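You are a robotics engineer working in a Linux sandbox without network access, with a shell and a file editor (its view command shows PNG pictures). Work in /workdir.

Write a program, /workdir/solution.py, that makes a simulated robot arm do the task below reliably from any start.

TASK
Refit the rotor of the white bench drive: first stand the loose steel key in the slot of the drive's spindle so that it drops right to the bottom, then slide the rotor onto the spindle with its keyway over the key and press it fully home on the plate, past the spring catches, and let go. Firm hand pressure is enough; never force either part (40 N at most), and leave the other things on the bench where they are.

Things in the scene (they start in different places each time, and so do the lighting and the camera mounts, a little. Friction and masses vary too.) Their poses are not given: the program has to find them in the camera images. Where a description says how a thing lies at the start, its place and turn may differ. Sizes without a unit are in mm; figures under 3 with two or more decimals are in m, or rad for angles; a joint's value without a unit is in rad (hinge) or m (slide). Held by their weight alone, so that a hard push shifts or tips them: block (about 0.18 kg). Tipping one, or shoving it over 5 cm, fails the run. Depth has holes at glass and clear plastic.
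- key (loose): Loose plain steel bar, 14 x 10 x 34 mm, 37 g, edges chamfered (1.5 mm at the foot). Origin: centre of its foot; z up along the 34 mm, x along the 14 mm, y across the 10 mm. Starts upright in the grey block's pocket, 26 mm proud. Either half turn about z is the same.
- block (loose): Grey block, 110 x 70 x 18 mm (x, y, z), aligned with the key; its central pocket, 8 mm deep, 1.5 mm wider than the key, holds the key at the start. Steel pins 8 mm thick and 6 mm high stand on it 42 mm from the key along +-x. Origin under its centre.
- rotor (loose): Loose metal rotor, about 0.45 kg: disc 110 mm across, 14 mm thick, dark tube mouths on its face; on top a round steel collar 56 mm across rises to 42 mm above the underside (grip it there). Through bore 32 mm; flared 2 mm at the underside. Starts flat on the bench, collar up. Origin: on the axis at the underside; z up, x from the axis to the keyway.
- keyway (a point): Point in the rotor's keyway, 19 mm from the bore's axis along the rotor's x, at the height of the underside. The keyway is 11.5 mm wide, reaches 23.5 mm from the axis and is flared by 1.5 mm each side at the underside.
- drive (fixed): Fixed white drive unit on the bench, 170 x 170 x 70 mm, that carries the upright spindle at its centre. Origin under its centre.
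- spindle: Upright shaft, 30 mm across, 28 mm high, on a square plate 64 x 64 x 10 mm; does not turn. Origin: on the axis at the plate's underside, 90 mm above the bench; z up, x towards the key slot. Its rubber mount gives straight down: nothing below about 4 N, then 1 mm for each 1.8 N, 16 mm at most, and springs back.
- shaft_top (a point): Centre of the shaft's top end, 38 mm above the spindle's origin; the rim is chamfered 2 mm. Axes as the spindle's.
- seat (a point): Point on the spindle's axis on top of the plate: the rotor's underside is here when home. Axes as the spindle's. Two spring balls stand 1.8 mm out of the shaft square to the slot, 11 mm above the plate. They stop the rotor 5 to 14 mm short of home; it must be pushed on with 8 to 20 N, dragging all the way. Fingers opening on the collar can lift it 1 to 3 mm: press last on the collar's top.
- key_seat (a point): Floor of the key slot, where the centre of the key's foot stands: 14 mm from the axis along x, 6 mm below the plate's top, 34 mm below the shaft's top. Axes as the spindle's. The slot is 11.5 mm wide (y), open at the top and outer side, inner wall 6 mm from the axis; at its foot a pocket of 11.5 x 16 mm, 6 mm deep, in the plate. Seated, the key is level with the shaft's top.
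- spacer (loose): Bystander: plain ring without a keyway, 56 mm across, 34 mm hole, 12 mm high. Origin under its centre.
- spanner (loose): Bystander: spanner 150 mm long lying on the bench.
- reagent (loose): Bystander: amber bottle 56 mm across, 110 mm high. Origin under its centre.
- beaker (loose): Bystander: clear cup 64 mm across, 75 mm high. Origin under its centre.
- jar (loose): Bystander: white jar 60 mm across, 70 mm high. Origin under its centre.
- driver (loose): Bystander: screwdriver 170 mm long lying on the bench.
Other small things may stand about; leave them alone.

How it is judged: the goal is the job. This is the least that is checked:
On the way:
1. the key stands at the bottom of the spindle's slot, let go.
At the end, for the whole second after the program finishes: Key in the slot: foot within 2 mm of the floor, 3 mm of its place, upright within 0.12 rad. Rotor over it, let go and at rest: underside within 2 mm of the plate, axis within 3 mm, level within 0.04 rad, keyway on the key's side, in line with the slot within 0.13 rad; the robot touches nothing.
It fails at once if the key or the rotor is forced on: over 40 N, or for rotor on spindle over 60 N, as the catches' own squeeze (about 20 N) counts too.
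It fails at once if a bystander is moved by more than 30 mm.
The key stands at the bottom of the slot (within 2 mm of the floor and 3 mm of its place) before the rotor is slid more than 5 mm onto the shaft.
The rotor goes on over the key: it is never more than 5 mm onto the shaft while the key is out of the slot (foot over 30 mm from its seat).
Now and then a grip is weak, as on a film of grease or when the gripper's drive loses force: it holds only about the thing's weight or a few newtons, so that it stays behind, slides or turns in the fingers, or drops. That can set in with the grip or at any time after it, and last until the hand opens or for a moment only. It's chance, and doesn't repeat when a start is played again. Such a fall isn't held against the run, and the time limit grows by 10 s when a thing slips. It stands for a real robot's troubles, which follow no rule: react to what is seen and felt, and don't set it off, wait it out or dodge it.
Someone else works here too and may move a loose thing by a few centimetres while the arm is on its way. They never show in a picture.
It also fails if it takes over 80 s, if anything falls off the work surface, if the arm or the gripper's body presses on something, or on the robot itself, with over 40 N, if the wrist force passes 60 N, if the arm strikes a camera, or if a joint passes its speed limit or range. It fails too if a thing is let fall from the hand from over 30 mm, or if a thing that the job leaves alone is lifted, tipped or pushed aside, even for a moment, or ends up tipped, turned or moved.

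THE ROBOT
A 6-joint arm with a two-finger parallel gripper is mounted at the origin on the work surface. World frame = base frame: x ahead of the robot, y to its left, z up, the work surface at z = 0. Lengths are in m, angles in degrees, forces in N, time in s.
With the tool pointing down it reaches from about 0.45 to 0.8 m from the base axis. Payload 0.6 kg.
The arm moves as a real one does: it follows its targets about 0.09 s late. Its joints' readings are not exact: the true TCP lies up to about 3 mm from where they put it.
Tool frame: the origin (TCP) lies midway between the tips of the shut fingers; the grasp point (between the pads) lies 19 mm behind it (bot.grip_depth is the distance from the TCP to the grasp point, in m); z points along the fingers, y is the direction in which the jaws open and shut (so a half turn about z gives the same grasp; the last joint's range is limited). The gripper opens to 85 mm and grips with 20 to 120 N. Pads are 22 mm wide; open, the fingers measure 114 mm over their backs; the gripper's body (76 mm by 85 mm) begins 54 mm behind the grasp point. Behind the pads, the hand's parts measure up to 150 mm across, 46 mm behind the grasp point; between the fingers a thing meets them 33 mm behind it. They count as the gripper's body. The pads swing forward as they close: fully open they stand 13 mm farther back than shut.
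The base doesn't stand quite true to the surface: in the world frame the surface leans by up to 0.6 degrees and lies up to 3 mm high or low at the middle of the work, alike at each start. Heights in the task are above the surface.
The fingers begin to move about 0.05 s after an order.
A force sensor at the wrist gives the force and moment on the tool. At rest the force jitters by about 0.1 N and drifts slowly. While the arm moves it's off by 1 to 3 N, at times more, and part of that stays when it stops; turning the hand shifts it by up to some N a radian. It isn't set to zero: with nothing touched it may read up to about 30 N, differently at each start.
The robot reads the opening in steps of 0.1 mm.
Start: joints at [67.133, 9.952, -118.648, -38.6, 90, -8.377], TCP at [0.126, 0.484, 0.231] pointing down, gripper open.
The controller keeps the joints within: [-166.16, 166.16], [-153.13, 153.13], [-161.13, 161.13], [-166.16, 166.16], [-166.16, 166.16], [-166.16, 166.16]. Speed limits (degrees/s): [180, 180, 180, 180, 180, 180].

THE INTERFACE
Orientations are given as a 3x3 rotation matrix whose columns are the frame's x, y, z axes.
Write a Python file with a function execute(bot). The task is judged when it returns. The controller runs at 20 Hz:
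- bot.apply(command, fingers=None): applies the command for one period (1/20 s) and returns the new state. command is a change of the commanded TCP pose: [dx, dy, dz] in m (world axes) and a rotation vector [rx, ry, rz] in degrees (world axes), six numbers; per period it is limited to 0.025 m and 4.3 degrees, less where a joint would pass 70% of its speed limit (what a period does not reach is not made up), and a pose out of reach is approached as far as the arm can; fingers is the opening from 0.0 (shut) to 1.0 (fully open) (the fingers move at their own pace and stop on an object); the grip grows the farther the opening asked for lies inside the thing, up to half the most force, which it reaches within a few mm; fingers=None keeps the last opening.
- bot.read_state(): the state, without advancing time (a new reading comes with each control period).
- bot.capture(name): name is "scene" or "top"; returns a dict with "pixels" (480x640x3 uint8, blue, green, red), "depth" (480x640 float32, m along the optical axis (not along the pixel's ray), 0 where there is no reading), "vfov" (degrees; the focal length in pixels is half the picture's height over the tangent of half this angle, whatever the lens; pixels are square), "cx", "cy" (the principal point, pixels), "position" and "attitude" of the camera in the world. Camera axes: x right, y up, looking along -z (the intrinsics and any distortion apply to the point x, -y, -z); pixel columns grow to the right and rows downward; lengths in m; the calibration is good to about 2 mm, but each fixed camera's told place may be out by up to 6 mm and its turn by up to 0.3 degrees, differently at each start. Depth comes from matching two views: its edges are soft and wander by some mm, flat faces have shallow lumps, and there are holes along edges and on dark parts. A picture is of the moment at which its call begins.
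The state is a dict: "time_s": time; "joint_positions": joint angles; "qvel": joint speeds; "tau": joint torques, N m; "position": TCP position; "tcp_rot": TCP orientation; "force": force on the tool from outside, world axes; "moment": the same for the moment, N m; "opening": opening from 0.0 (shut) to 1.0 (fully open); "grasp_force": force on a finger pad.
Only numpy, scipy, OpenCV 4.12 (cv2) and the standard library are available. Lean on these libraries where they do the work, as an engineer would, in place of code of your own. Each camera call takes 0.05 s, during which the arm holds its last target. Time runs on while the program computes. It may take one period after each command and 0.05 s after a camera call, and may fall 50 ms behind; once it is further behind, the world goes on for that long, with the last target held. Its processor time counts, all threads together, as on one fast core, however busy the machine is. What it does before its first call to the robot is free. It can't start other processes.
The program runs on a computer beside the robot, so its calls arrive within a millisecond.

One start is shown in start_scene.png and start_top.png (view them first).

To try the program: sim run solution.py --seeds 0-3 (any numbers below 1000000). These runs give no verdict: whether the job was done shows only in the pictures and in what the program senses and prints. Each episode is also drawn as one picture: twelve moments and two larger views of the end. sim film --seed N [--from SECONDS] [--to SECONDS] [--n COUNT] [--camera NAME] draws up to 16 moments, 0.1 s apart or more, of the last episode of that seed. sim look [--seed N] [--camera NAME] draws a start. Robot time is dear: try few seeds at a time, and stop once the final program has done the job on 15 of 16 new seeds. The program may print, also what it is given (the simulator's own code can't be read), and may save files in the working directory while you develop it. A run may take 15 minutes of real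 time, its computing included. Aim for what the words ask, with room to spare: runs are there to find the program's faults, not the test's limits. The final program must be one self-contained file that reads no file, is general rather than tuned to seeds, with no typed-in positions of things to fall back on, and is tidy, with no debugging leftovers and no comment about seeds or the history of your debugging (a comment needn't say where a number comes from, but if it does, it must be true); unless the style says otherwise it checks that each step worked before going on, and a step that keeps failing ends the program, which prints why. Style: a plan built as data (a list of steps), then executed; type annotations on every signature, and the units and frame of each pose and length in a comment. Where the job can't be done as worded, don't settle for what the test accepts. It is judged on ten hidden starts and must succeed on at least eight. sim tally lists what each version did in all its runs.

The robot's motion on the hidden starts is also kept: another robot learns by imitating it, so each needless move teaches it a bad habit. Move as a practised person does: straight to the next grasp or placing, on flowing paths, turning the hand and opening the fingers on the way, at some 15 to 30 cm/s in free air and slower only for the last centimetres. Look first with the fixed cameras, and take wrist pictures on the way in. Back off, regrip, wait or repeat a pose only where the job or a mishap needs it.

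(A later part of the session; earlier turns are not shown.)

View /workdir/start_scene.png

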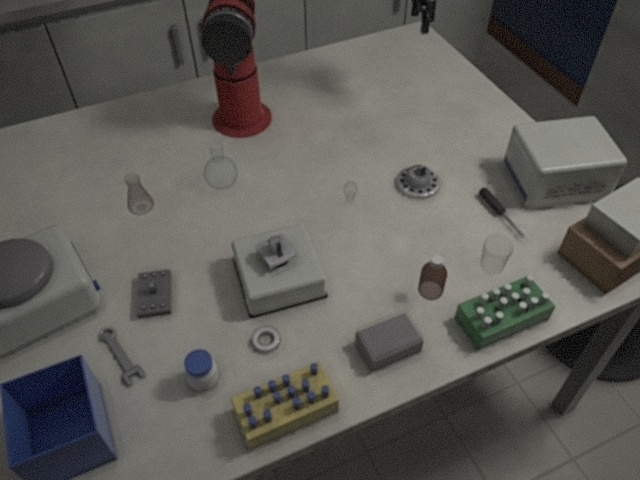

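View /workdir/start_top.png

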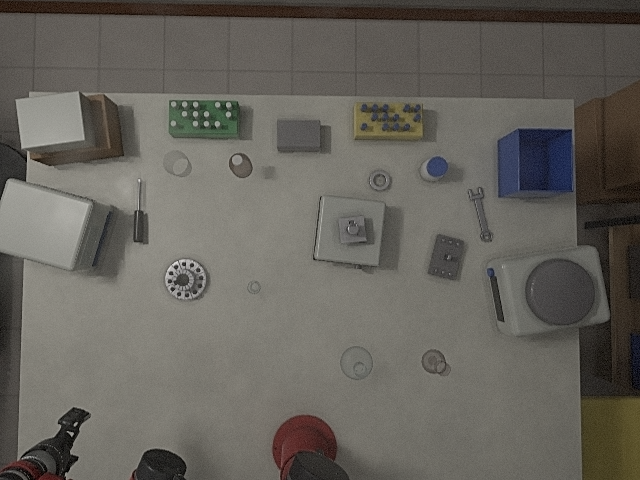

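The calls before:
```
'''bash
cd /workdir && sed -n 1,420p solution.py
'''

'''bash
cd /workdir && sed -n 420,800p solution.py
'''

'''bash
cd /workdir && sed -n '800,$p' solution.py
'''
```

```text
"""Refit the rotor of the bench drive: key into the spindle's slot, rotor over it, press home.

The top camera finds the parts, and the dark cap on the robot's wrist ties that camera to the
arm's own readings. The last millimetres are done by touch.

Conventions: lengths in m, angles in rad, forces in N and times in s, unless a comment says
otherwise. "World" is the robot's base frame as the arm reads it. "Seen" is the same frame as the
top camera reports it, which may be a centimetre out. A flat pose is (x, y, yaw).
"""
from __future__ import annotations

from collections import deque
from dataclasses import dataclass
from typing import Any, Callable

import cv2
import numpy as np
from scipy import ndimage
from scipy.optimize import least_squares
from scipy.spatial.transform import Rotation

Array = np.ndarray

# The parts: m, heights above the bench unless a frame is named.
KEY_TOP = 0.044             # key standing in the block
KEY_LENGTH = 0.034
KEY_RADIUS = 0.014          # spindle frame, from the axis to the seated key's centre
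PLATE_TOP = 0.100
SHAFT_TOP = 0.128
COLLAR_TOP = 0.042          # rotor frame, above the underside
MOUNT_PRELOAD = 4.0         # N that the spindle's mount takes before it gives
MOUNT_RATE = 1800.0         # N/m beyond that
ROTOR_WEIGHT = 4.4          # N
MOUTH_RADIUS = 0.0413       # rotor frame, circle of the twelve tube mouths
MOUTH_ANGLES = np.radians(15 + 30 * np.arange(12))  # rotor frame, from the keyway
WORK_MIDDLE = np.array([0.55, 0.0])                 # world xy; the bench is near z = 0 here

# The robot.
PERIOD = 0.05               # s
FULL_OPENING = 0.085        # m between the pads
START_TARGET = np.array([0.1255, 0.4840, 0.2312])   # m, world; the TCP's first commanded place
CAP_HEIGHT = 0.276          # m, tool frame; the wrist cap's rim behind the TCP
CAP_RADIUS = 0.0317         # m
WRIST_RANGE = np.radians(162)   # rad to either side; as much of the last joint's range as is used
INNER_REACH = 0.42          # m from the base axis; paths are bowed out to this

# How the job is done.
CRUISE, CREEP, FEEL = 0.28, 0.06, 0.025     # m/s: free air, last centimetres, expecting contact
ACCELERATION = 0.6          # m/s^2
TURN_RATE = np.radians(72)  # rad/s
KEY_GRIP = 0.011            # m of the key's top between the pads
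ROTOR_GRIP = 0.016          # m, rotor frame; TCP above the underside
PRESS_FORCES = (21.0, 25.0, 26.0)           # N, for the first and any further press
KNOCK = 14.0                # N at the wrist; more in free air means a collision
FIRM_GRIP = 35.0            # N on a pad; less is a weak grip


class StepFailed(Exception):
    """A step's check did not hold; the message says why."""


class WeakGrip(StepFailed):
    """The grip went weak while the part was still over the place it came from."""


class Slipped(StepFailed):
    """The held part has left the fingers."""


# ---------------------------------------------------------------- geometry

def wrap(angle: float, period: float = 2 * np.pi) -> float:
    """The equivalent angle nearest to zero (rad)."""
    return (angle + period / 2) % period - period / 2


def heading(yaw: float) -> Array:
    """Horizontal unit vector (x, y) at a yaw (rad)."""
    return np.array([np.cos(yaw), np.sin(yaw)])


def ease(share: Array | float) -> Array:
    """Smooth rise from 0 to 1."""
    share = np.clip(share, 0, 1)
    return share * share * (3 - 2 * share)


def limited(vector: Array, length: float) -> Array:
    """The vector, shortened to the length if it is longer (same unit for both)."""
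    return vector * min(1.0, length / max(float(np.linalg.norm(vector)), 1e-12))


def ring(radius: float, z: Array | float, angles: Array) -> Array:
    """Points (m, part frame) on a circle about the z axis."""
    return np.c_[radius * np.cos(angles), radius * np.sin(angles), z + 0 * angles]


def outline(half_x: float, half_y: float, z: float, count: int) -> tuple[Array, Array]:
    """Points (m, part frame) on a level rectangle, side by side, and their outward normals."""
    along = np.linspace(-0.85, 0.85, count)
    points = [(s * half_x, t * half_y, z) for s in (1, -1) for t in along]
    points += [(t * half_x, s * half_y, z) for s in (1, -1) for t in along]
    normals = np.repeat([(1, 0, 0), (-1, 0, 0), (0, 1, 0), (0, -1, 0)], count, axis=0)
    return np.array(points), normals


# ---------------------------------------------------------------- vision

@dataclass
class Bench:
    """The bench's plane, from the depth image."""
    slope: Array        # dz/dx, dz/dy, seen frame
    depth_bias: float   # m; how much too high the depth image puts it

    def z(self, xy: Array) -> Array:
        """Height (m, seen frame) at xy (m, seen frame)."""
        return (xy - WORK_MIDDLE) @ self.slope


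@dataclass
class Lattice:
    """Flat poses around a centre: every yaw with every shift."""
    centre: Array       # m, seen xy
    yaws: Array         # rad, seen frame
    shifts: Array       # m, seen xy, from the centre


class View:
    """One or more top-camera pictures of the same moment, averaged."""

    def __init__(self, shots: list[dict], bench: Bench | None = None) -> None:
        shot = shots[0]
        self.position, self.attitude = shot["position"], shot["attitude"]   # m, seen frame
        self.principal = np.array([shot["cx"], shot["cy"]])                 # pixels
        rows, columns = shot["depth"].shape
        self.focal = rows / 2 / np.tan(np.radians(shot["vfov"]) / 2)        # pixels
        self.pixels = sum(s["pixels"].astype(np.float32) for s in shots) / len(shots)
        self.grey = np.log(cv2.cvtColor(self.pixels, cv2.COLOR_BGR2GRAY) + 15)
        readings = sum((s["depth"] > 0).astype(np.float32) for s in shots)
        self.depth = sum(s["depth"] for s in shots) / np.maximum(readings, 1)   # m, optical axis
        right = (np.arange(columns) - shot["cx"]) / self.focal
        up = (shot["cy"] - np.arange(rows)[:, None]) / self.focal
        self.x, self.y, self.z = (                                          # m, seen frame
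            np.float32(origin) + self.depth * (a * right + b * up - c).astype(np.float32)
            for origin, (a, b, c) in zip(self.position, self.attitude))
        self.bench = bench or self.fit_bench()
        slope_x, slope_y = self.bench.slope.astype(np.float32)
        level = np.float32(self.bench.z(np.zeros(2)) + self.bench.depth_bias)
        self.height = self.z - slope_x * self.x - slope_y * self.y - level  # m above the bench

    def fit_bench(self) -> Bench:
        """Fit a plane to the bare bench around the middle of the work."""
        cloud = np.stack([a[::4, ::4].ravel() for a in (self.x, self.y, self.z)], axis=1)
        cloud = cloud[(np.abs(cloud - [*WORK_MIDDLE, 0]) < [0.3, 0.6, 0.03]).all(axis=1)]
        terms = np.c_[cloud[:, :2] - WORK_MIDDLE, np.ones(len(cloud))]
        plane = np.array([0, 0, np.median(cloud[:, 2])])
        for tolerance in (0.008, 0.005, 0.004):
            bare = np.abs(terms @ plane - cloud[:, 2]) < tolerance
            plane = np.linalg.lstsq(terms[bare], cloud[bare, 2], rcond=None)[0]
        return Bench(plane[:2], float(plane[2]))

    def project(self, points: Array) -> Array:
        """Pixel (column, row) of points (m, seen frame)."""
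        local = (points - self.position) @ self.attitude
        return self.principal + self.focal * local[..., :2] * [1, -1] / -local[..., 2:]

    def image(self, blur: float, masked: bool = False) -> Array:
        """Log brightness blurred by some pixels; if masked, NaN where tall things hide the bench."""
        image = cv2.GaussianBlur(self.grey, (0, 0), blur)
        if masked:
            tall = (self.height > 0.06).astype(np.uint8)  # holes in the depth count as tall
            tall = cv2.morphologyEx(tall, cv2.MORPH_OPEN, np.ones((6, 6), np.uint8))
            image[cv2.dilate(tall, np.ones((5, 5), np.uint8)) > 0] = np.nan
        return image

    def sample(self, image: Array, poses: Lattice, points: Array) -> Array:
        """The image at points (m, part frame, z above the bench); shape (yaws * shifts, points)."""
        origin = np.r_[poses.centre, self.bench.z(poses.centre)]
        turns = Rotation.from_rotvec(np.outer(poses.yaws, [0, 0, 1])).as_matrix()
        placed = self.project(origin + points @ turns.transpose(0, 2, 1)).astype(np.float32)
        middle = origin + [0, 0, points[:, 2].mean()]
        shifted = middle + np.c_[poses.shifts, np.zeros(len(poses.shifts))]
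        moved = (self.project(shifted) - self.project(middle)).astype(np.float32)
        columns, rows = ((placed[:, None, :, k] + moved[None, :, None, k]).reshape(-1, len(points))
                         for k in (0, 1))
        return cv2.remap(image, columns, rows, cv2.INTER_LINEAR, borderMode=cv2.BORDER_REPLICATE)


def at_pose(pose: Array) -> Lattice:
    """The lattice of one flat pose (m and rad, seen frame)."""
    return Lattice(pose[:2], pose[2:], np.zeros((1, 2)))


def best_pose(score: Callable[[Lattice], Array], pose: Array, reach: float, step: float,
              turn: float = 0.0, turn_step: float = 1.0, levels: int = 1) -> Array:
    """Coarse-to-fine search about a flat pose (seen frame); reach, step in m; turns in rad."""
    for _ in range(levels):
        line = np.arange(-round(reach / step), round(reach / step) + 1) * step
        turns = np.arange(-round(turn / turn_step), round(turn / turn_step) + 1) * turn_step
        poses = Lattice(pose[:2], pose[2] + turns, np.dstack(np.meshgrid(line, line)).reshape(-1, 2))
        yaw, shift = divmod(int(np.argmax(score(poses))), len(poses.shifts))
        pose = np.r_[poses.centre + poses.shifts[shift], poses.yaws[yaw]]
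        reach, step, turn, turn_step = step, step / 2, min(turn, turn_step), turn_step / 2
    return pose


class Relief:
    """Heights above the bench on a grid, for rough finding and for clearance."""
    CELL = 0.004                            # m
    CORNER = np.array([0.2, -0.6])          # m, seen xy
    SHAPE = (175, 300)

    def __init__(self, view: View) -> None:
        rows = ((view.x - self.CORNER[0]) // self.CELL).astype(int)
        columns = ((view.y - self.CORNER[1]) // self.CELL).astype(int)
        inside = ((view.depth > 0) & (rows >= 0) & (rows < self.SHAPE[0])
                  & (columns >= 0) & (columns < self.SHAPE[1]))
        cells = np.ravel_multi_index((rows[inside], columns[inside]), self.SHAPE)
        size = self.SHAPE[0] * self.SHAPE[1]
        total = np.bincount(cells, view.height[inside], size)
        count = np.maximum(np.bincount(cells, minlength=size), 1)
        self.heights = (total / count).reshape(self.SHAPE).astype(np.float32)   # m

    def at(self, xy: Array) -> Array:
        """Heights (m above the bench) at points (m, seen xy)."""
        cells = ((xy - self.CORNER) / self.CELL - 0.5).T
        return ndimage.map_coordinates(self.heights, cells, order=1, mode="nearest")

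    def find(self, shape: Callable[[Array, Array], Array], half: float, yaws: Array) -> Array:
        """Flat pose (seen frame) where a shape, height over part x and y (m), fits best."""
        cells = round(half / self.CELL)
        x, y = np.mgrid[-cells:cells + 1, -cells:cells + 1] * self.CELL
        found = []
        for yaw in yaws:
            cos, sin = heading(yaw)
            template = shape(cos * x + sin * y, cos * y - sin * x).astype(np.float32)
            misfit = cv2.matchTemplate(self.heights, ndimage.gaussian_filter(template, 1.5),
                                       cv2.TM_SQDIFF)
            least, _, (column, row), _ = cv2.minMaxLoc(misfit)
            xy = self.CORNER + (np.array([row, column]) + cells + 0.5) * self.CELL
            found.append((least, *xy, yaw))
        return np.array(min(found)[1:])


def spindle_shape(x: Array, y: Array) -> Array:
    """Height (m) of the drive's middle over x, y (m, spindle frame)."""
    radius = np.hypot(x, y)
    return np.select([radius < 0.015, radius < 0.036], [SHAFT_TOP, PLATE_TOP], 0.070)


def rotor_shape(x: Array, y: Array) -> Array:
    """Height (m) of the rotor over x, y (m, rotor frame)."""
    radius = np.hypot(x, y)
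    return np.select([radius < 0.016, radius < 0.028, radius < 0.055], [0, COLLAR_TOP, 0.014], 0)


def block_shape(x: Array, y: Array) -> Array:
    """Height (m) of the block over x, y (m, block frame)."""
    return 0.018 * ((np.abs(x) < 0.055) & (np.abs(y) < 0.035))


def block_marks(to_camera: Array) -> tuple[Array, Array]:
    """Light and dark points (m, block frame): its silhouette against the bench, and six pins."""
    edge, normals = outline(0.055, 0.035, 0.018, 6)
    edge[normals @ to_camera > 0, 2] = 0        # sides that face the camera show down to the bench
    pins = np.repeat([(x, y, 0.024) for x in (-0.042, 0.042) for y in (-0.02, 0, 0.02)], 6, axis=0)
    beside = np.tile(ring(0.0055, 0, np.arange(6) * np.pi / 3), (6, 1))
    return np.r_[edge + 0.0025 * normals, pins], np.r_[edge - 0.0025 * normals, pins + beside]


def rotor_marks(to_camera: Array) -> tuple[Array, Array]:
    """Light and dark points (m, rotor frame): twelve mouths, each with metal on three sides."""
    metal = [ring(MOUTH_RADIUS, 0.014, MOUTH_ANGLES + side * np.pi / 12) for side in (-1, 1)]
    metal.append(ring(0.050, 0.014, MOUTH_ANGLES))
    return np.vstack(metal), np.tile(ring(MOUTH_RADIUS, 0.014, MOUTH_ANGLES), (3, 1))


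@dataclass
class Model:
    """A loose part as the camera sees it."""
    name: str
    marks: Callable[[Array], tuple[Array, Array]]   # pairs of a lighter and a darker point
    shape: Callable[[Array, Array], Array]
    yaws: Array         # rad; turns at which the shape is tried
    turn: float         # rad; how far to either side of a guess the yaw is searched
    contrast: float     # least mean contrast of a true match

    def fit(self, view: View, guess: Array) -> tuple[Array, float, float]:
        """Flat pose (seen frame) near a guess, its mean contrast, and the share of it in sight."""
        image = view.image(0.7, masked=True)
        to_camera = Rotation.from_rotvec([0, 0, -guess[2]]).apply(view.position - [*guess[:2], 0])
        light, dark = self.marks(to_camera)

        def contrasts(poses: Lattice) -> Array:
            step = view.sample(image, poses, light) - view.sample(image, poses, dark)
            return step / (np.abs(step) + 0.5)

        def score(poses: Lattice) -> Array:
            return np.nansum(contrasts(poses), axis=1)

        pose = best_pose(score, guess, 0.016, 0.002, self.turn, np.radians(3), levels=4)
        in_sight = np.isfinite(contrasts(at_pose(pose)))
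        return pose, float(score(at_pose(pose))[0] / max(in_sight.sum(), 1)), float(in_sight.mean())


BLOCK = Model("block", block_marks, block_shape, np.radians(np.arange(-90, 90, 15)), np.radians(30), 0.15)
ROTOR = Model("rotor", rotor_marks, rotor_shape, np.zeros(1), np.radians(15), 0.3)


def displacement(before: View, now: View, xy: Array) -> tuple[Array, float] | None:
    """Move (m, seen xy) of the part that was at xy (m, seen), and how alike (0..1) it looks there.

    None if the picture shows no move.
    """
    half, reach = 25, 26        # pixels
    point = np.r_[xy, 0.016]
    pixel = before.project(point)

    def detail(view: View, size: int) -> Array:
        patch = cv2.getRectSubPix(view.image(0.8, masked=True), (2 * size + 1,) * 2, pixel.round().tolist())
        shown = np.isfinite(patch).astype(np.float32)
        local = [cv2.GaussianBlur(a, (0, 0), 3) for a in (np.nan_to_num(patch), shown)]
        return patch - local[0] / np.maximum(local[1], 1e-3)

    old, new = np.nan_to_num(detail(before, half + reach)), detail(now, half)
    shown = (np.isfinite(new) & (np.hypot(*np.mgrid[-half:half + 1, -half:half + 1]) < half))
    if shown.sum() < 150:
        return None
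    new = np.where(shown, new, np.float32(0))
    energy = cv2.matchTemplate(old ** 2, shown.astype(np.float32), cv2.TM_CCORR)
    energy += (new ** 2).sum() + 0.001 * shown.sum()
    match = 2 * cv2.matchTemplate(old, new, cv2.TM_CCORR) / energy
    _, best, _, place = cv2.minMaxLoc(match)
    if match[reach, reach] > max(0.3, best - 0.08):
        return None
    per_metre = (before.project(point + 0.01 * np.eye(3)[:2]) - pixel).T / 0.01     # pixels per m
    peak = cv2.getRectSubPix(match, (3, 3), place)
    fraction = [(c - a) / max(2 * (2 * b - a - c), 1e-6) for a, b, c in (peak[1], peak[:, 1])]
    return np.linalg.solve(per_metre, reach - np.add(place, np.clip(fraction, -0.5, 0.5))), best


def turn_to_keyway(view: View, pose: Array) -> Array | None:
    """The rotor's flat pose (seen frame) turned to the gap between mouths that has the keyway."""
    poses = Lattice(pose[:2], pose[2] + np.arange(12) * np.pi / 6, np.zeros((1, 2)))
    notch = np.array([(x, y, COLLAR_TOP) for x in (0.018, 0.0205) for y in (-0.003, 0, 0.003)])
    shade = view.sample(view.image(0.5, masked=True), poses, notch).mean(axis=1)
    darkness = np.median(shade) + (np.roll(shade, 1) + np.roll(shade, -1)) / 4 - 1.5 * shade
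    darkness -= np.median(darkness)
    second, first = np.sort(darkness)[-2:]
    if not first > max(0.12, 1.6 * second):
        return None
    return np.r_[pose[:2], wrap(poses.yaws[np.argmax(darkness)])]


def find_spindle(view: View, relief: Relief) -> Array:
    """Flat pose (seen frame) of the spindle, from its square plate, round shaft and dark slot."""
    image = view.image(0.5)
    edge, normals = outline(0.032, 0.032, PLATE_TOP, 10)
    arc = np.radians(np.linspace(40, 320, 20))
    across = (-0.003, 0, 0.003)
    slot = np.array([(x, y, z) for y in across for x, z in
                     ((0.009, SHAFT_TOP), (0.012, SHAFT_TOP), (0.012, PLATE_TOP), (0.018, PLATE_TOP))])
    around = np.array([(x, y, z) for y in across for x, z in ((0.003, SHAFT_TOP), (0.025, PLATE_TOP))]
                      + [(x, y, z) for y in (-0.009, 0.009)
                         for x, z in ((0.009, SHAFT_TOP), (0.020, PLATE_TOP))])

    def slot_contrast(poses: Lattice) -> Array:
        return view.sample(image, poses, around).mean(axis=1) - view.sample(image, poses, slot).mean(axis=1)

    def score(poses: Lattice) -> Array:
        steps = (view.sample(image, poses, edge + 0.0015 * normals)
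                 - view.sample(image, poses, edge - 0.0015 * normals))
        plate = np.sqrt(np.abs(steps.reshape(len(steps), 8, -1).mean(axis=2))).mean(axis=1)
        rim = (view.sample(image, poses, ring(0.012, SHAFT_TOP, arc))
               - view.sample(image, poses, ring(0.016, SHAFT_TOP, arc)))
        return 2 * plate + np.clip(rim, -0.3, 0.3).mean(axis=1) + 0.6 * slot_contrast(poses)

    pose = relief.find(spindle_shape, 0.08, np.zeros(1))
    pose = best_pose(score, pose, 0.012, 0.002, np.pi, np.radians(10))
    pose = best_pose(score, pose, 0.002, 0.001, np.radians(9), np.radians(3), 4)
    if slot_contrast(at_pose(pose))[0] < 0.06:
        raise StepFailed("the spindle's slot is not to be seen")
    return np.r_[pose[:2], wrap(pose[2])]


def slot_shade(view: View, spindle: Array) -> float | None:
    """Log brightness of the slot's mouth less that of the shaft's top; None if the arm is in the way.

    spindle: flat pose, seen frame.
    """
    pose, image = at_pose(spindle), view.image(0.5)
    heights = np.where(view.depth > 0, view.height, np.float32(0))
    around = np.vstack([ring(radius, SHAFT_TOP, MOUTH_ANGLES) for radius in (0.015, 0.03, 0.045)])
    if (view.sample(heights, pose, around) > SHAFT_TOP + 0.03).sum() > 1:
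        return None
    mouth, shaft = (np.array([(x, y, SHAFT_TOP) for x in xs for y in (-0.002, 0, 0.002)])
                    for xs in ((0.010, 0.012, 0.014), (-0.006, -0.003, 0)))
    return float(view.sample(image, pose, mouth).mean() - view.sample(image, pose, shaft).mean())


class Calibration:
    """The top camera's error against the arm, learnt from sightings of the wrist cap."""
    SPREAD = np.array([0.006, 0.006, 0.004, 0.003])     # expected error: x, y, z (m), yaw (rad)

    def __init__(self, camera: Array) -> None:
        self.camera = camera                            # m, seen frame
        self.error = np.zeros(4)
        self.equations = np.c_[np.diag(1 / self.SPREAD), np.zeros(4)]   # rows of [terms, value] / noise

    def terms(self, point: Array) -> Array:
        """How each error shifts the seen xy of a point (m, seen frame); 2 x 4."""
        x, y, z = point - self.camera
        return np.array([[1, 0, x / z, -y], [0, 1, y / z, x]])

    def offset(self, point: Array, raised: float = 0.0) -> Array:
        """Seen minus world xy (m) of a point (m, seen frame) that is `raised` (m) above its z."""
        return self.terms(point) @ (self.error - [0, 0, raised, 0])

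    def sight(self, view: View, state: dict) -> None:
        """Refine the error from the cap's far rim, which stands clear of the wrist at a slant."""
```

```text
        """Refine the error from the cap's far rim, which stands clear of the wrist at a slant."""
        centre = state["position"] - CAP_HEIGHT * state["tcp_rot"][:, 2]    # m, world
        away = centre - self.camera
        slant = np.hypot(*away[:2]) / -away[2]
        if slant < 0.1:
            return
        angles = np.arctan2(away[1], away[0]) + np.radians(np.linspace(-85, 85, 40))
        z = centre[2] - view.bench.z(centre[:2])
        red = cv2.GaussianBlur(view.pixels[..., 2], (0, 0), 0.6)            # the arm is bright in it

        def score(poses: Lattice) -> Array:
            rise = (view.sample(red, poses, ring(CAP_RADIUS + 0.0015, z, angles))
                    - view.sample(red, poses, ring(CAP_RADIUS - 0.0015, z, angles)))
            return np.sqrt(np.maximum(rise, 0)).mean(axis=1)

        pose = best_pose(score, np.r_[centre[:2], 0], 0.018, 0.002, levels=5)
        if score(at_pose(pose))[0] < (4.5 if slant > 0.19 else 6.5):
            return
        speed = abs(np.radians(state["qvel"][0])) * np.hypot(*centre[:2])   # m/s, of the swing
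        noise = np.hypot(0.0004 if slant > 0.19 else 0.0008, 0.003 * speed)  # m
        rows = np.c_[self.terms(centre), pose[:2] - centre[:2]] / noise
        self.equations = np.r_[self.equations, rows]
        terms, values = self.equations[:, :4], self.equations[:, 4]
        plain = np.linalg.lstsq(terms, values, rcond=None)[0]
        self.error = least_squares(lambda error: terms @ error - values, plain, lambda _: terms.copy(),
                                   loss="soft_l1", f_scale=1.5, x_scale=self.SPREAD).x


# ---------------------------------------------------------------- motion

def arch(span: float, heights: tuple[float, float, float], straight: tuple[float, float]) -> Array:
    """Up, across and down with rounded corners, as points (m along the way, m world z).

    span: horizontal distance (m). heights: world z (m) of start, crossing and end.
    straight: upright stretches (m) kept at the start and at the end.
    """
    start, crossing, end = heights
    corners = np.array([(0, max(start, crossing)), (span, max(end, crossing))])
    along = (corners[1] - corners[0]) * min(0.5, 0.14 / max(span, 1e-6))
    t = np.linspace(0, 1, 60)[:, None]
    bends = [((0, min(start + straight[0], corners[0, 1])), corners[0], corners[0] + along),
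             (corners[1] - along, corners[1], (span, min(end + straight[1], corners[1, 1])))]
    curves = [(1 - t) ** 2 * a + 2 * t * (1 - t) * b + t ** 2 * c for a, b, c in bends]
    rough = np.vstack([(0, start), *curves, (span, end)])
    length = np.r_[0, np.cumsum(np.linalg.norm(np.diff(rough, axis=0), axis=1) + 1e-9)]
    even = np.linspace(0, length[-1], max(int(length[-1] / 0.002), 8))
    return np.c_[np.interp(even, length, rough[:, 0]), np.interp(even, length, rough[:, 1])]


def timetable(path: Array, yaws: Array, slow: tuple[float, float], end_speed: float) -> Array:
    """Times (s) for evenly spaced points (m) and their yaws (rad).

    slow: stretches (m) at the start and the end taken at creeping speed. end_speed in m/s.
    """
    step = max(float(np.linalg.norm(np.diff(path, axis=0), axis=1).max()), 1e-5)
    done = np.arange(len(path)) * step
    bend = np.linalg.norm(np.gradient(np.gradient(path, step, axis=0), step, axis=0), axis=1)
    speed = np.minimum(np.sqrt(ACCELERATION / (bend + 1e-6)), CRUISE)
    speed = np.minimum(speed, TURN_RATE / (np.abs(np.gradient(yaws, step)) + 1e-6))
    creeping = (done < slow[0]) | (done > done[-1] - slow[1])
    speed[creeping] = np.minimum(speed[creeping], CREEP)
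    speed[0], speed[-1] = 0.0, end_speed
    reachable = speed ** 2 + 2 * ACCELERATION * np.abs(done[:, None] - done)
    speed = np.sqrt(reachable.min(axis=1))
    return np.r_[0, np.cumsum(2 * step / (speed[1:] + speed[:-1]))]


@dataclass
class Load:
    """A part in the fingers."""
    name: str
    width: float        # m, across the grip
    origin: Array       # m, world; the TCP when it was gripped
    yaw: float          # rad, world; the hand's yaw then


class Arm:
    """The commanded pose of the downward-pointing hand, and what the hand feels."""

    def __init__(self, bot: Any) -> None:
        self.bot = bot
        self.state = bot.read_state()
        self.target = START_TARGET.copy()       # m, world; commanded TCP
        self.yaw = float(np.arctan2(*self.state["tcp_rot"][1::-1, 0]))  # rad, world; tool x
        self.opening = FULL_OPENING             # m, commanded
        self.forces = deque([self.state["force"]], maxlen=6)            # N, world; latest readings
        self.zero = self.state["force"]         # N, world; the reading with nothing touched
        self.free = self.target                 # m, world; last target while sinking without load
        self.held: Load | None = None

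    @property
    def position(self) -> Array:
        """TCP as read (m, world)."""
        return self.state["position"]

    @property
    def width(self) -> float:
        """Gap between the pads as read (m)."""
        return self.state["opening"] * FULL_OPENING

    @property
    def force(self) -> Array:
        """Force on the tool (N, world) since the last tare."""
        return self.state["force"] - self.zero

    def wrist_room(self, yaw: float, xy: Array) -> float:
        """Range (rad) that the last joint has left with the hand at a yaw (rad) and xy (m), world."""
        base = np.radians(self.state["joint_positions"][0])
        sideways = self.position[:2] @ heading(base + np.pi / 2)        # m, TCP beside the arm's plane
        base = np.arctan2(xy[1], xy[0]) - np.arcsin(sideways / np.hypot(*xy))
        return float(WRIST_RANGE - abs(base - yaw))

    def tare(self) -> None:
        """Take the latest readings as no force."""
        self.zero = np.mean(self.forces, axis=0)

    def step(self, target: Array, yaw: float | None = None) -> None:
        """One period towards a TCP target (m, world) and yaw (rad, world)."""
        move = limited(target - self.target, 0.024)
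        turn = 0.0 if yaw is None else float(np.clip(yaw - self.yaw, -0.072, 0.072))
        self.state = self.bot.apply([*move, 0, 0, np.degrees(turn)], self.opening / FULL_OPENING)
        self.target, self.yaw = self.target + move, self.yaw + turn
        self.forces.append(self.state["force"])
        if self.held and self.width < max(self.held.width - 0.008, 0.003):
            name, self.held = self.held.name, None
            raise Slipped(f"the {name} slipped out of the fingers")

    def hold(self, duration: float) -> None:
        """Stay for a time (s)."""
        for _ in range(round(duration / PERIOD)):
            self.step(self.target)

    def glide(self, move: Array, duration: float, opening: float | None = None) -> None:
        """A short smooth move (m, world) in a time (s), changing the opening (m) on the way."""
        start, was = self.target, self.opening
        count = round(duration / PERIOD)
        for share in np.arange(1, count + 1) / count:
            self.opening = was if opening is None else was + (opening - was) * share
            self.step(start + ease(share) * np.asarray(move))

    def grip(self, opening: float, duration: float) -> None:
        """Move the fingers to an opening (m) in a time (s) and wait until they stand."""
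        self.glide(np.zeros(3), duration, opening)
        for _ in range(12):
            before = self.width
            self.hold(PERIOD)
            if abs(self.width - before) < 0.0004:
                break

    def grasp(self, name: str, width: float, duration: float) -> None:
        """Close in a time (s) on a part of a width (m), a second time if the grip feels weak."""
        self.tare()
        for _ in range(2):
            self.grip(max(0.0, width - 0.014), duration)
            if abs(self.width - (width - 0.001)) > 0.004:
                raise StepFailed(f"the fingers closed to {self.width * 1000:.1f} mm, not on the {name}")
            if self.state["grasp_force"] > FIRM_GRIP:
                self.held = Load(name, width, self.target, self.yaw)
                return
            self.grip(width + 0.012, 0.2)
        raise StepFailed(f"the grip on the {name} stays weak")

    def put_back(self) -> None:
        """Set the held part down where it was taken from."""
        load = self.held
        above = load.origin + [0, 0, 0.012]     # m, world
        if np.linalg.norm((self.target - above)[:2]) > 0.02:
            self.travel(lambda: above, lambda: load.yaw, 0.185, (0.03, 0.07), slow=(0.02, 0.02))
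        elif self.target[2] > above[2]:
            self.glide(above - self.target, 0.3 + 8 * (self.target[2] - above[2]))
        self.held = None
        self.hold(0.15)
        self.tare()
        self.feel_down(load.origin[2] + 0.002, 3.0)

    def regrip(self) -> None:
        """Set the held part down, open the fingers and take it again."""
        load = self.held
        self.put_back()
        self.grip(load.width + 0.012, 0.2)
        self.glide(load.origin - self.target, 0.15)
        self.grasp(load.name, load.width, 0.3)

    def travel(self, goal: Callable[[], Array], yaw: Callable[[], float], crossing: float,
               straight: tuple[float, float], slow: tuple[float, float] = (0.0, 0.0),
               end_speed: float = 0.0, opening: float | None = None,
               look: Callable[[bool], Any] | None = None, blind: float = 0.0) -> None:
        """Fly an arch to a goal (m, world) and yaw (rad, world), both of which may change underway.

        crossing: world z (m) to cross at. straight, slow, end_speed: see arch and timetable.
        opening (m) is taken on the way. look takes a picture now and then, and is told when it is
        the last one, which comes `blind` (m) short of the goal.
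        """
        start, start_yaw, start_opening = self.target, self.yaw, self.opening
        end, end_yaw = goal(), yaw()
        middle = (start[:2] + end[:2]) / 2
        span = float(np.linalg.norm(end[:2] - start[:2]))
        bow = middle * max(0.0, INNER_REACH / np.linalg.norm(middle) - 1) * (span > 0.3)
        path = arch(span, (start[2], crossing, end[2]), straight)
        done = np.r_[0, np.cumsum(np.linalg.norm(np.diff(path, axis=0), axis=1))]
        turning = [min(straight[0], done[-1] / 4), max(done[-1] - straight[1], done[-1] * 0.75)]
        turned = ndimage.uniform_filter1d(np.interp(done, turning, [0, 1]), max(len(done) // 12, 1),
                                          mode="nearest")
        times = timetable(path, turned * (end_yaw - start_yaw), slow, end_speed)
        last_look = float(np.interp(done[-1] - blind, done, times))
        looks = list(np.arange(last_look, 0.3, -0.55)[:3]) if look else []
        lifting = self.held is not None and np.allclose(start, self.held.origin)
        if not lifting:             # a fresh grip presses the part on its support
            self.tare()
        clock, rate = 0.0, 1.0      # s along the timetable, and how fast that runs
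        while clock < times[-1]:
            behind = (goal() - end)[:2]
            late = clock > last_look and np.linalg.norm(behind) > 0.004     # the goal has jumped
            rate = float(np.clip(0.0 if late else 1.0, rate - 0.4, rate + 0.2))
            clock += rate * PERIOD
            pause = bool(looks) and clock >= looks[-1]
            now = clock + pause * PERIOD / 2    # a picture holds the target for a period: lead it
            end = end + np.r_[limited(0.4 * behind, 0.006), 0]
            end_yaw += float(np.clip(yaw() - end_yaw, -0.04, 0.04))
            share = np.interp(now, times, path[:, 0]) / span if span > 1e-6 else now / times[-1]
            xy = start[:2] + share * (end[:2] - start[:2]) + 4 * share * (1 - share) * bow
            turn = np.interp(now, times, turned)
            if opening is not None:
                self.opening = start_opening + (opening - start_opening) * min(1.0, 2 * turn)
            self.step(np.r_[xy, np.interp(now, times, path[:, 1])],
                      start_yaw + turn * (end_yaw - start_yaw))
            self.guard(lifting)
            if pause:
                looks.pop()
                look(not looks)
                clock += PERIOD

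    def guard(self, lifting: bool) -> None:
        """Stop a flight on a knock, or on a weak grip while a part is lifted off its place."""
        if np.linalg.norm(self.force) > KNOCK:
            self.step(self.position + [0, 0, 0.004])
            raise StepFailed("the hand ran into something")
        if (lifting and self.state["grasp_force"] < FIRM_GRIP
                and np.linalg.norm((self.target - self.held.origin)[:2]) < 0.01):
            raise WeakGrip(f"the grip on the {self.held.name} went weak on lifting")

    def give_way(self, slack: float = 1.0) -> Array:
        """Step (m, world xy) that eases a sideways force beyond a slack (N)."""
        sideways = self.force[:2]
        return limited(0.00022 * (sideways - limited(sideways, slack)), 0.0012)

    def feel_down(self, floor: float, force: float, speed: float = FEEL) -> bool:
        """Sink at a speed (m/s), giving way sideways, until a force (N) pushes back.

        Returns False if the TCP reaches the floor (m, world z) first.
        """
        while self.position[2] > floor and self.target[2] > floor - 0.02:
            if self.force[2] < 1.5:
                self.free = self.target
            self.step(self.target + np.r_[self.give_way(), -speed * PERIOD])
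            if self.force[2] > force:
                return True
        return False

    def rise(self, z: float, duration: float) -> None:
        """Rise to a world z (m) in a time (s), undoing the sideways give as the load comes off."""
        start, count = self.target, round(duration / PERIOD)
        for share in ease(np.arange(1, count + 1) / count):
            height = start[2] + share * (z - start[2])
            undone = min(1.0, (height - start[2]) / max(min(self.free[2], z) - start[2], 0.001))
            self.step(np.r_[start[:2] + undone * (self.free - start)[:2], height])

    def feel_along(self, direction: Array, reach: float, force: float) -> None:
        """Slide along a unit direction (world xy) for up to a reach (m).

        Where a force (N) resists, stop just clear of it.
        """
        for _ in range(round(reach / 0.0005)):
            sideways = self.give_way(0.6)
            sideways += (0.0005 - sideways @ direction) * direction
            self.step(self.target + np.r_[sideways, 0])
            if -self.force[:2] @ direction > force:
                back = (self.position - self.target)[:2] @ direction - 0.0007   # m along the direction
                self.step(self.target + np.r_[back * direction, 0])
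                return

    def relax(self) -> None:
        """Give way until next to no force is left."""
        for _ in range(14):
            if all(np.linalg.norm((self.forces[k] - self.zero)[:2]) < 0.7 for k in (-1, -2)):
                return
            self.step(self.target + np.r_[limited(self.give_way(0.2), 0.0003), 0])

    def wait_until_above(self, z: float) -> None:
        """Hold until the lagging TCP has risen past a world z (m)."""
        for _ in range(8):
            if self.position[2] > z:
                return
            self.hold(PERIOD)


def mount_sag(load: float) -> float:
    """How far (m) the spindle sinks under a load (N)."""
    return float(np.clip((load - MOUNT_PRELOAD) / MOUNT_RATE, 0, 0.016))


def tip_setback(width: float) -> float:
    """How far (m) the fingertips stand behind the TCP at an opening (m)."""
    return 0.013 * (width / FULL_OPENING) ** 2.6


# ---------------------------------------------------------------- the job

class Job:
    """What is known of the scene, and the steps that act on it."""

    def __init__(self, bot: Any) -> None:
        self.bot = bot
        self.arm = Arm(bot)
        self.bench: Bench | None = None
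        self.relief: Relief | None = None
        self.poses: dict[str, Array] = {}       # flat poses of the loose parts, seen frame
        self.sightings: dict[str, tuple[View, Array]] = {}  # last clear picture and pose of each
        self.spindle = np.zeros(3)              # flat pose, seen frame
        self.calibration: Calibration | None = None
        self.empty_shade = 0.0                  # of the slot's mouth without the key
        self.shades: list[float] = []           # the slot's mouth in each picture that shows it
        self.felt = np.zeros(2)                 # m, world xy; where the key hung in the slot
        self.lift = 0.0                         # m; felt minus expected world z at the shaft's top
        self.placing_yaw = 0.0                  # rad, world; hand yaw that puts the keyway on the slot
        self.grip_height = 0.0                  # m; TCP above the held part's underside
        self.presses = 0

    # -------- looking

    def look(self, count: int = 1) -> View:
        """Take a number of top pictures."""
        return View([self.bot.capture("top") for _ in range(count)], self.bench)

    def calibrate(self) -> View:
        """Take a picture, and learn from the wrist cap how far out the camera is around the hand."""
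        state = self.bot.read_state()
        view = self.look()
        self.calibration.sight(view, state)
        return view

    def note_slot(self, view: View) -> None:
        """Record how dark the slot's mouth is, if the picture shows it."""
        shade = slot_shade(view, self.spindle)
        if shade is not None:
            self.shades.append(shade)

    def world(self, xy: Array, height: float) -> Array:
        """World point (m) for a seen xy (m) at a height (m) above the bench."""
        point = np.r_[xy, self.bench.z(xy) + height]
        return point + np.r_[-self.calibration.offset(point, self.lift), self.lift]

    def locate(self, model: Model, view: View, guess: Array) -> bool:
        """Fit a part near a flat pose (seen frame); keep the fit if enough shows to be sure of it."""
        pose, contrast, in_sight = model.fit(view, guess)
        if contrast < model.contrast or in_sight < 0.7:
            return False
        pose = turn_to_keyway(view, pose) if model is ROTOR else pose
        if pose is not None:
            self.poses[model.name], self.sightings[model.name] = pose, (view, pose)
        return pose is not None

    def find(self, model: Model, view: View) -> None:
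        """Search the whole bench for a part."""
        if not self.locate(model, view, self.relief.find(model.shape, 0.06, model.yaws)):
            raise StepFailed(f"the {model.name} is not to be seen standing on the bench")

    def watch(self, model: Model, last: bool) -> None:
        """Calibrate, and follow a part in case somebody moves it; by the last look that must be sure."""
        view = self.calibrate()
        self.note_slot(view)
        before, pose = self.sightings[model.name]
        moved = displacement(before, view, pose[:2])
        if moved is None:
            return
        shifted, likeness = pose + [*moved[0], 0], moved[1]
        if self.locate(model, view, shifted):
            return
        if likeness > 0.6:
            self.poses[model.name] = shifted
        elif last:
```

```text
        elif last:
            raise StepFailed(f"the {model.name} has been moved")

    def survey(self) -> None:
        """Find the bench, the spindle, the block and the rotor."""
        view = self.look(2)
        self.bench, self.relief = view.bench, Relief(view)
        self.calibration = Calibration(view.position)
        self.spindle = find_spindle(view, self.relief)
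        self.empty_shade = slot_shade(view, self.spindle) or 0.0
        self.find(BLOCK, view)
        self.find(ROTOR, view)

    def look_again(self, model: Model) -> None:
        """Put back what is held, swing the arm out of the camera's way and find a part anew."""
        arm = self.arm
        if arm.held:
            arm.put_back()
        if arm.opening < arm.width:
            arm.grip(min(arm.width + 0.016, FULL_OPENING), 0.25)
        bearing = float(np.arctan2(arm.position[1], arm.position[0]))       # rad, world
        swing = np.clip(bearing + 0.42 * np.sign(self.poses[model.name][1]), -1.3, 1.3) - bearing
        aside, yaw = np.r_[0.5 * heading(bearing + swing), 0.23], arm.yaw + swing   # m and rad, world
        arm.travel(lambda: aside, lambda: yaw, aside[2], (0.06, 0.0))
        view = self.look(2)
        self.relief = Relief(view)
        self.find(model, view)

    def look_for_key(self) -> None:
        """Find the block with the key again."""
        self.look_again(BLOCK)
        centre = self.poses["block"][:2]        # m, seen xy
        *middle, around = (self.relief.at(centre + ring(radius, 0, MOUTH_ANGLES)[:, :2])
                           for radius in (0.002, 0.006, 0.012, 0.026))      # m above the bench
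        if np.max(middle) - np.median(around) < 0.008:
            raise StepFailed("the key is not in the block, and a fallen key cannot be stood up again")

    def look_for_rotor(self) -> None:
        """Find the rotor again."""
        self.look_again(ROTOR)

    # -------- the key

    def pick_key(self) -> None:
        """Grip the top of the key across its thickness."""
        arm = self.arm
        slot_yaw = wrap(self.spindle[2], np.pi)
        turn = slot_yaw + wrap(self.poses["block"][2] - slot_yaw, np.pi) - self.poses["block"][2]
        arm.travel(lambda: self.world(self.poses["block"][:2], KEY_TOP - KEY_GRIP),
                   lambda: self.poses["block"][2] + turn, 0.16, (0.03, 0.04), slow=(0, 0.018),
                   opening=0.034, look=lambda last: self.watch(BLOCK, last), blind=0.045)
        arm.grasp("key", 0.010, 0.4)

    def regrip(self) -> None:
        """Renew a grip that went weak."""
        self.arm.regrip()

    def enter_slot(self) -> None:
        """Carry the key over and lower it into the slot until the fingertips meet the shaft."""
        arm = self.arm
        aim = self.spindle[:2] + (KEY_RADIUS + 0.001) * heading(self.spindle[2])    # m, seen xy
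        height = SHAFT_TOP + KEY_LENGTH - KEY_GRIP  # m above the bench; TCP with the foot at the top
        arm.travel(lambda: self.world(aim, height + 0.008), lambda: wrap(self.spindle[2], np.pi),
                   0.185, (0.04, 0.012), slow=(0.008, 0.01), end_speed=FEEL,
                   look=lambda last: self.calibrate(), blind=0.07)
        load, arm.held = arm.held, None         # from here a slip leads into the slot, which is checked
        try:
            self.find_slot(self.world(aim, height))
            self.feel_shaft_top()
        except StepFailed:
            arm.held = load
            raise

    def find_slot(self, level: Array) -> None:
        """Get the key's foot into the slot; level is the TCP (m, world) with the foot at its mouth.

        A key that misses either stops on the shaft's top or is thrown outward by its chamfer.
        """
        arm = self.arm
        outward, across = heading(self.spindle[2]), heading(self.spindle[2] + np.pi / 2)
        arm.glide(np.r_[level[:2] - arm.target[:2], -0.004], 0.2)
        arm.tare()
        places = ((0, 0), (0, 0.0035), (0, -0.0035), (0.003, 0), (0, 0.007), (0, -0.007))
        for attempt, (x, y) in enumerate(places):           # m, spindle frame
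            aim = level[:2] + x * outward + y * across      # m, world xy
            if attempt:
                arm.glide(np.r_[aim - arm.target[:2], 0], 0.3)
            blocked = arm.feel_down(level[2] - 0.013, 4.0)
            if not blocked and (arm.position[:2] - aim) @ outward < 0.0022:
                return
            arm.rise(max(level[2], arm.position[2]) + 0.005, 0.5)
        raise StepFailed("the key does not go into the slot")

    def feel_shaft_top(self) -> None:
        """Touch the shaft with the fingertips to learn its height, and rise just clear of it."""
        arm = self.arm
        expected = self.world(self.spindle[:2], SHAFT_TOP)[2]       # m, world z
        if not (arm.feel_down(expected + 0.006, 4.0) or arm.feel_down(expected - 0.008, 3.0, 0.015)):
            raise StepFailed("the fingertips did not meet the shaft")
        top = arm.position[2] + mount_sag(arm.force[2])             # m, world z
        if abs(top - expected) > 0.007:
            raise StepFailed("the key is stuck part of the way into the slot")
        self.lift += top - expected
        arm.rise(top + 0.0025, 0.2)
        arm.wait_until_above(top + 0.0014)

    def drop_key(self) -> None:
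        """Bring the key to the slot's inner wall, which leads into the pocket, and let it drop.

        Shutting the fingers over the shaft then shows whether it stands proud.
        """
        arm = self.arm
        if arm.width > 0.0035:                  # else it has slid out of the fingers already
            arm.feel_along(-heading(self.spindle[2]), 0.008, 1.3)
            arm.relax()
        self.felt = arm.position[:2]
        arm.grip(0.015, 0.25)
        arm.grip(0.001, 0.15)
        self.shades.clear()
        if arm.width > 0.0035 or arm.force[2] > 2.5:
            raise StepFailed("the key stands proud of the shaft")

    def reseat_key(self) -> None:
        """Push a proud key's foot off the pocket's rim, then press on it to feel that it is down."""
        arm = self.arm
        outward = heading(self.spindle[2])
        top = self.world(self.spindle[:2], SHAFT_TOP)[2]            # m, world z
        over, beside = self.felt, self.felt + 0.028 * outward       # m, world xy

        def move_to(xy: Array, z: float, duration: float, opening: float | None = None) -> None:
            """Glide to a world xy and z (m) in a time (s), taking an opening (m)."""
            arm.glide(np.r_[xy, z] - arm.target, duration, opening)

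        if arm.width > 0.0035:
            arm.grip(0.015, 0.2)
        move_to(arm.target[:2], top + 0.009, 0.3)
        move_to(beside, top + 0.009, 0.45, 0.0)
        move_to(beside, top - 0.018, 0.5)
        arm.hold(0.15)
        arm.feel_along(-outward, 0.018, 3.0)
        move_to(arm.target[:2] + 0.004 * outward, arm.target[2], 0.25)
        move_to(arm.target[:2], top + 0.009, 0.45)
        move_to(over, top + 0.009, 0.45)
        arm.feel_down(top - 0.005, 6.0, 0.015)
        proud = arm.position[2] + mount_sag(arm.force[2]) - top     # m
        arm.rise(top + 0.009, 0.3)
        if proud > 0.0015:
            raise StepFailed(f"the key is {proud * 1000:.1f} mm short of the slot's floor")

    def check_key(self) -> None:
        """See in the latest picture of the spindle that the key's top fills the slot."""
        if not self.shades:
            raise StepFailed("the arm hid the spindle in every picture")
        if self.shades[-1] < min(self.empty_shade / 2, -0.18):
            raise StepFailed("the key is not standing in the slot")

    # -------- the rotor

    def crowding(self, xy: Array, yaw: float) -> float:
        """How far (m) neighbours reach into the open hand at a seen xy (m) and yaw (rad)."""
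        out, wide = (a.ravel() for a in np.meshgrid([-0.085, -0.075, -0.065, 0.065, 0.075, 0.085],
                                                    [-0.02, 0, 0.02]))     # m, tool y and x
        points = xy + np.outer(out, heading(yaw + np.pi / 2)) + np.outer(wide, heading(yaw))
        room = np.interp(np.abs(out), [0.065, 0.085], [0.035, 0.07])       # m above the bench
        return max(0.0, float((self.relief.at(points) - room).max()))

    def choose_rotor_grip(self) -> tuple[float, float]:
        """Hand yaws (rad, world) to grip the rotor with and to put it on with.

        Both are in the wrist's range; little turning, a clear hand and jaws square to the keyway
        are preferred.
        """
        arm, rotor = self.arm, self.poses["rotor"]
        options = []
        for turn in np.arange(-12, 13) * np.pi / 4:
            first = rotor[2] + turn
            nearest = first + wrap(self.spindle[2] - rotor[2])
            for second in (nearest, nearest - np.sign(nearest - first) * 2 * np.pi):
                if min(arm.wrist_room(first, rotor[:2]), arm.wrist_room(second, self.spindle[:2])) > 0.12:
                    cost = (abs(first - arm.yaw) + abs(second - first) + 1.2 * abs(np.sin(turn))
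                            + 150 * self.crowding(rotor[:2], first))
                    options.append((cost, first, second))
        return min(options)[1:]

    def reach_rotor(self) -> None:
        """Bring the open fingers down around the rotor's collar."""
        arm = self.arm
        yaw, self.placing_yaw = self.choose_rotor_grip()
        planned = self.poses["rotor"][2]        # rad, seen frame
        arm.travel(lambda: self.world(self.poses["rotor"][:2], ROTOR_GRIP),
                   lambda: yaw + wrap(self.poses["rotor"][2] - planned, np.pi / 4),
                   0.16, (0.008, 0.06), slow=(0, 0.028), opening=0.078,
                   look=lambda last: self.watch(ROTOR, last), blind=0.06)
        self.placing_yaw += wrap(arm.yaw - yaw - (self.poses["rotor"][2] - planned))

    def grip_rotor(self) -> None:
        """Grip the collar, and note how the rotor sits in the hand."""
        arm, rotor = self.arm, self.poses["rotor"]
        self.grip_height = arm.target[2] - self.world(rotor[:2], 0)[2]
        arm.grasp("rotor", 0.056, 0.45)

    def thread_rotor(self) -> None:
        """Carry the rotor over and lower it on shaft and key until the catches stop it."""
        arm = self.arm
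        if arm.wrist_room(self.placing_yaw, self.spindle[:2]) < 0:
            raise StepFailed("the wrist cannot turn the keyway to the slot")
        outward, across = heading(self.spindle[2]), heading(self.spindle[2] + np.pi / 2)
        level = self.world(self.spindle[:2], SHAFT_TOP + self.grip_height)  # m, world; TCP at contact
        level[:2] += across * ((self.felt - level[:2]) @ across)
        level[:2] += 0.0012 * outward           # the keyway's end has no flare: keep it off the key
        try:
            arm.travel(lambda: level + [0, 0, 0.011], lambda: self.placing_yaw, level[2] + 0.035,
                       (0.07, 0.012), slow=(0.006, 0.008), end_speed=FEEL)
            self.find_shaft(level)
        except Slipped:                         # over the shaft it slides on; the press checks that
            if np.linalg.norm((arm.position - level)[:2]) > 0.005:
                raise

    def find_shaft(self, level: Array) -> None:
        """Get the rotor onto the shaft; level is the TCP (m, world) with the bore at the shaft's top."""
        arm = self.arm
        outward, across = heading(self.spindle[2]), heading(self.spindle[2] + np.pi / 2)
        arm.glide([0, 0, -0.004], 0.2)
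        arm.tare()
        places = ((0, 0), (0.003, 0), (0.001, 0.0035), (0.001, -0.0035), (-0.004, 0))   # m, spindle frame
        for attempt, (x, y) in enumerate(places):
            if attempt:
                arm.glide(np.r_[level[:2] + x * outward + y * across - arm.target[:2], 0], 0.25)
            if self.slide_on(level[2]):
                return
            arm.rise(max(level[2] + 0.006, arm.position[2] + 0.009), 0.4)
        raise StepFailed("the rotor does not go onto the shaft")

    def slide_on(self, level: float) -> bool:
        """Lower the rotor; True if it gets well below the TCP's world z (m) of first contact."""
        arm = self.arm
        for _ in range(3):
            arm.feel_down(level - 0.034, 7.0)
            if arm.position[2] < level - 0.011:
                return True
            for _ in range(8):                  # on a flare it may yet slide to the middle
                arm.step(arm.target + np.r_[arm.give_way(0.5), 0])
                if arm.force[2] < 4.0:
                    break
            else:
                return False
        return False

    def release_rotor(self) -> None:
        """Let go, and bring the fingertips over the collar's rim."""
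        arm = self.arm
        arm.held = None
        clear = arm.position + [0, 0, COLLAR_TOP + 0.009 - self.grip_height]    # m, world
        arm.grip(0.066, 0.15)
        if arm.width < 0.060:
            raise StepFailed("the fingers did not open")
        arm.glide(clear - arm.target, 0.5)
        arm.glide([0, 0, 0], 0.25, 0.038)
        arm.tare()

    def press_home(self) -> None:
        """Press on the collar's top, and check its height allowing for the mount's give."""
        arm = self.arm
        force = PRESS_FORCES[min(self.presses, len(PRESS_FORCES) - 1)]
        self.presses += 1
        collar = self.world(self.spindle[:2], PLATE_TOP + COLLAR_TOP)[2]    # m, world z when home
        home = collar - tip_setback(arm.opening)                            # m, world z of the TCP
        floor = home - 0.022                                                # m, world z
        if not (arm.feel_down(floor, force - 6, 0.035) and arm.feel_down(floor, force - 1, 0.015)):
            raise StepFailed("the fingertips did not meet the collar")
        arm.hold(0.2)
        short = arm.position[2] + mount_sag(arm.force[2] + ROTOR_WEIGHT) - home
        if short > 0.0018:
            arm.rise(home + short + 0.005, 0.7)
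            raise StepFailed(f"the rotor stands {short * 1000:.1f} mm short of home")

    def withdraw(self) -> None:
        """Let the mount spring back and lift the hand clear."""
        self.arm.rise(self.world(self.spindle[:2], PLATE_TOP + COLLAR_TOP + 0.04)[2], 1.0)


@dataclass
class Step:
    """One step of the plan."""
    name: str
    action: Callable[[Job], None]
    fallback: str                   # the step to go on from when this one fails
    on_weak_grip: str | None = None  # the same, when it fails by a weak grip
    remedy: bool = False            # run only when another step falls back on it
    attempts: int = 3


PLAN = [
    Step("survey", Job.survey, "survey"),
    Step("look for the key", Job.look_for_key, "look for the key", remedy=True, attempts=2),
    Step("pick the key", Job.pick_key, "look for the key"),
    Step("regrip the key", Job.regrip, "look for the key", remedy=True),
    Step("enter the slot", Job.enter_slot, "look for the key", on_weak_grip="regrip the key"),
    Step("drop the key", Job.drop_key, "reseat the key"),
    Step("reseat the key", Job.reseat_key, "reseat the key", remedy=True),
    Step("look for the rotor", Job.look_for_rotor, "look for the rotor", remedy=True),
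    Step("reach for the rotor", Job.reach_rotor, "look for the rotor"),
    Step("check the key", Job.check_key, "look for the rotor", attempts=2),
    Step("grip the rotor", Job.grip_rotor, "look for the rotor"),
    Step("regrip the rotor", Job.regrip, "look for the rotor", remedy=True),
    Step("thread the rotor", Job.thread_rotor, "look for the rotor", on_weak_grip="regrip the rotor"),
    Step("release the rotor", Job.release_rotor, "release the rotor"),
    Step("press home", Job.press_home, "press home"),
    Step("withdraw", Job.withdraw, "withdraw"),
]


def execute(bot: Any) -> None:
    """Run the plan. A failed step falls back; one that keeps failing ends the program."""
    job = Job(bot)
    names = [step.name for step in PLAN]
    failures = dict.fromkeys(names, 0)
    index, falling_back = 0, False
    while index < len(PLAN):
        step = PLAN[index]
        try:
            if falling_back or not step.remedy:
                step.action(job)
            index, falling_back = index + 1, False
        except StepFailed as reason:
            failures[step.name] += 1
            print(f"{step.name}: {reason}")
            if failures[step.name] >= step.attempts:
                print(f"Stopped: '{step.name}' failed {step.attempts} times.")
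                return
            weak = isinstance(reason, WeakGrip) and step.on_weak_grip
            fallback = step.on_weak_grip if weak else step.fallback
            index, falling_back = names.index(fallback), True
    print("The key is seated and the rotor is home.")
```

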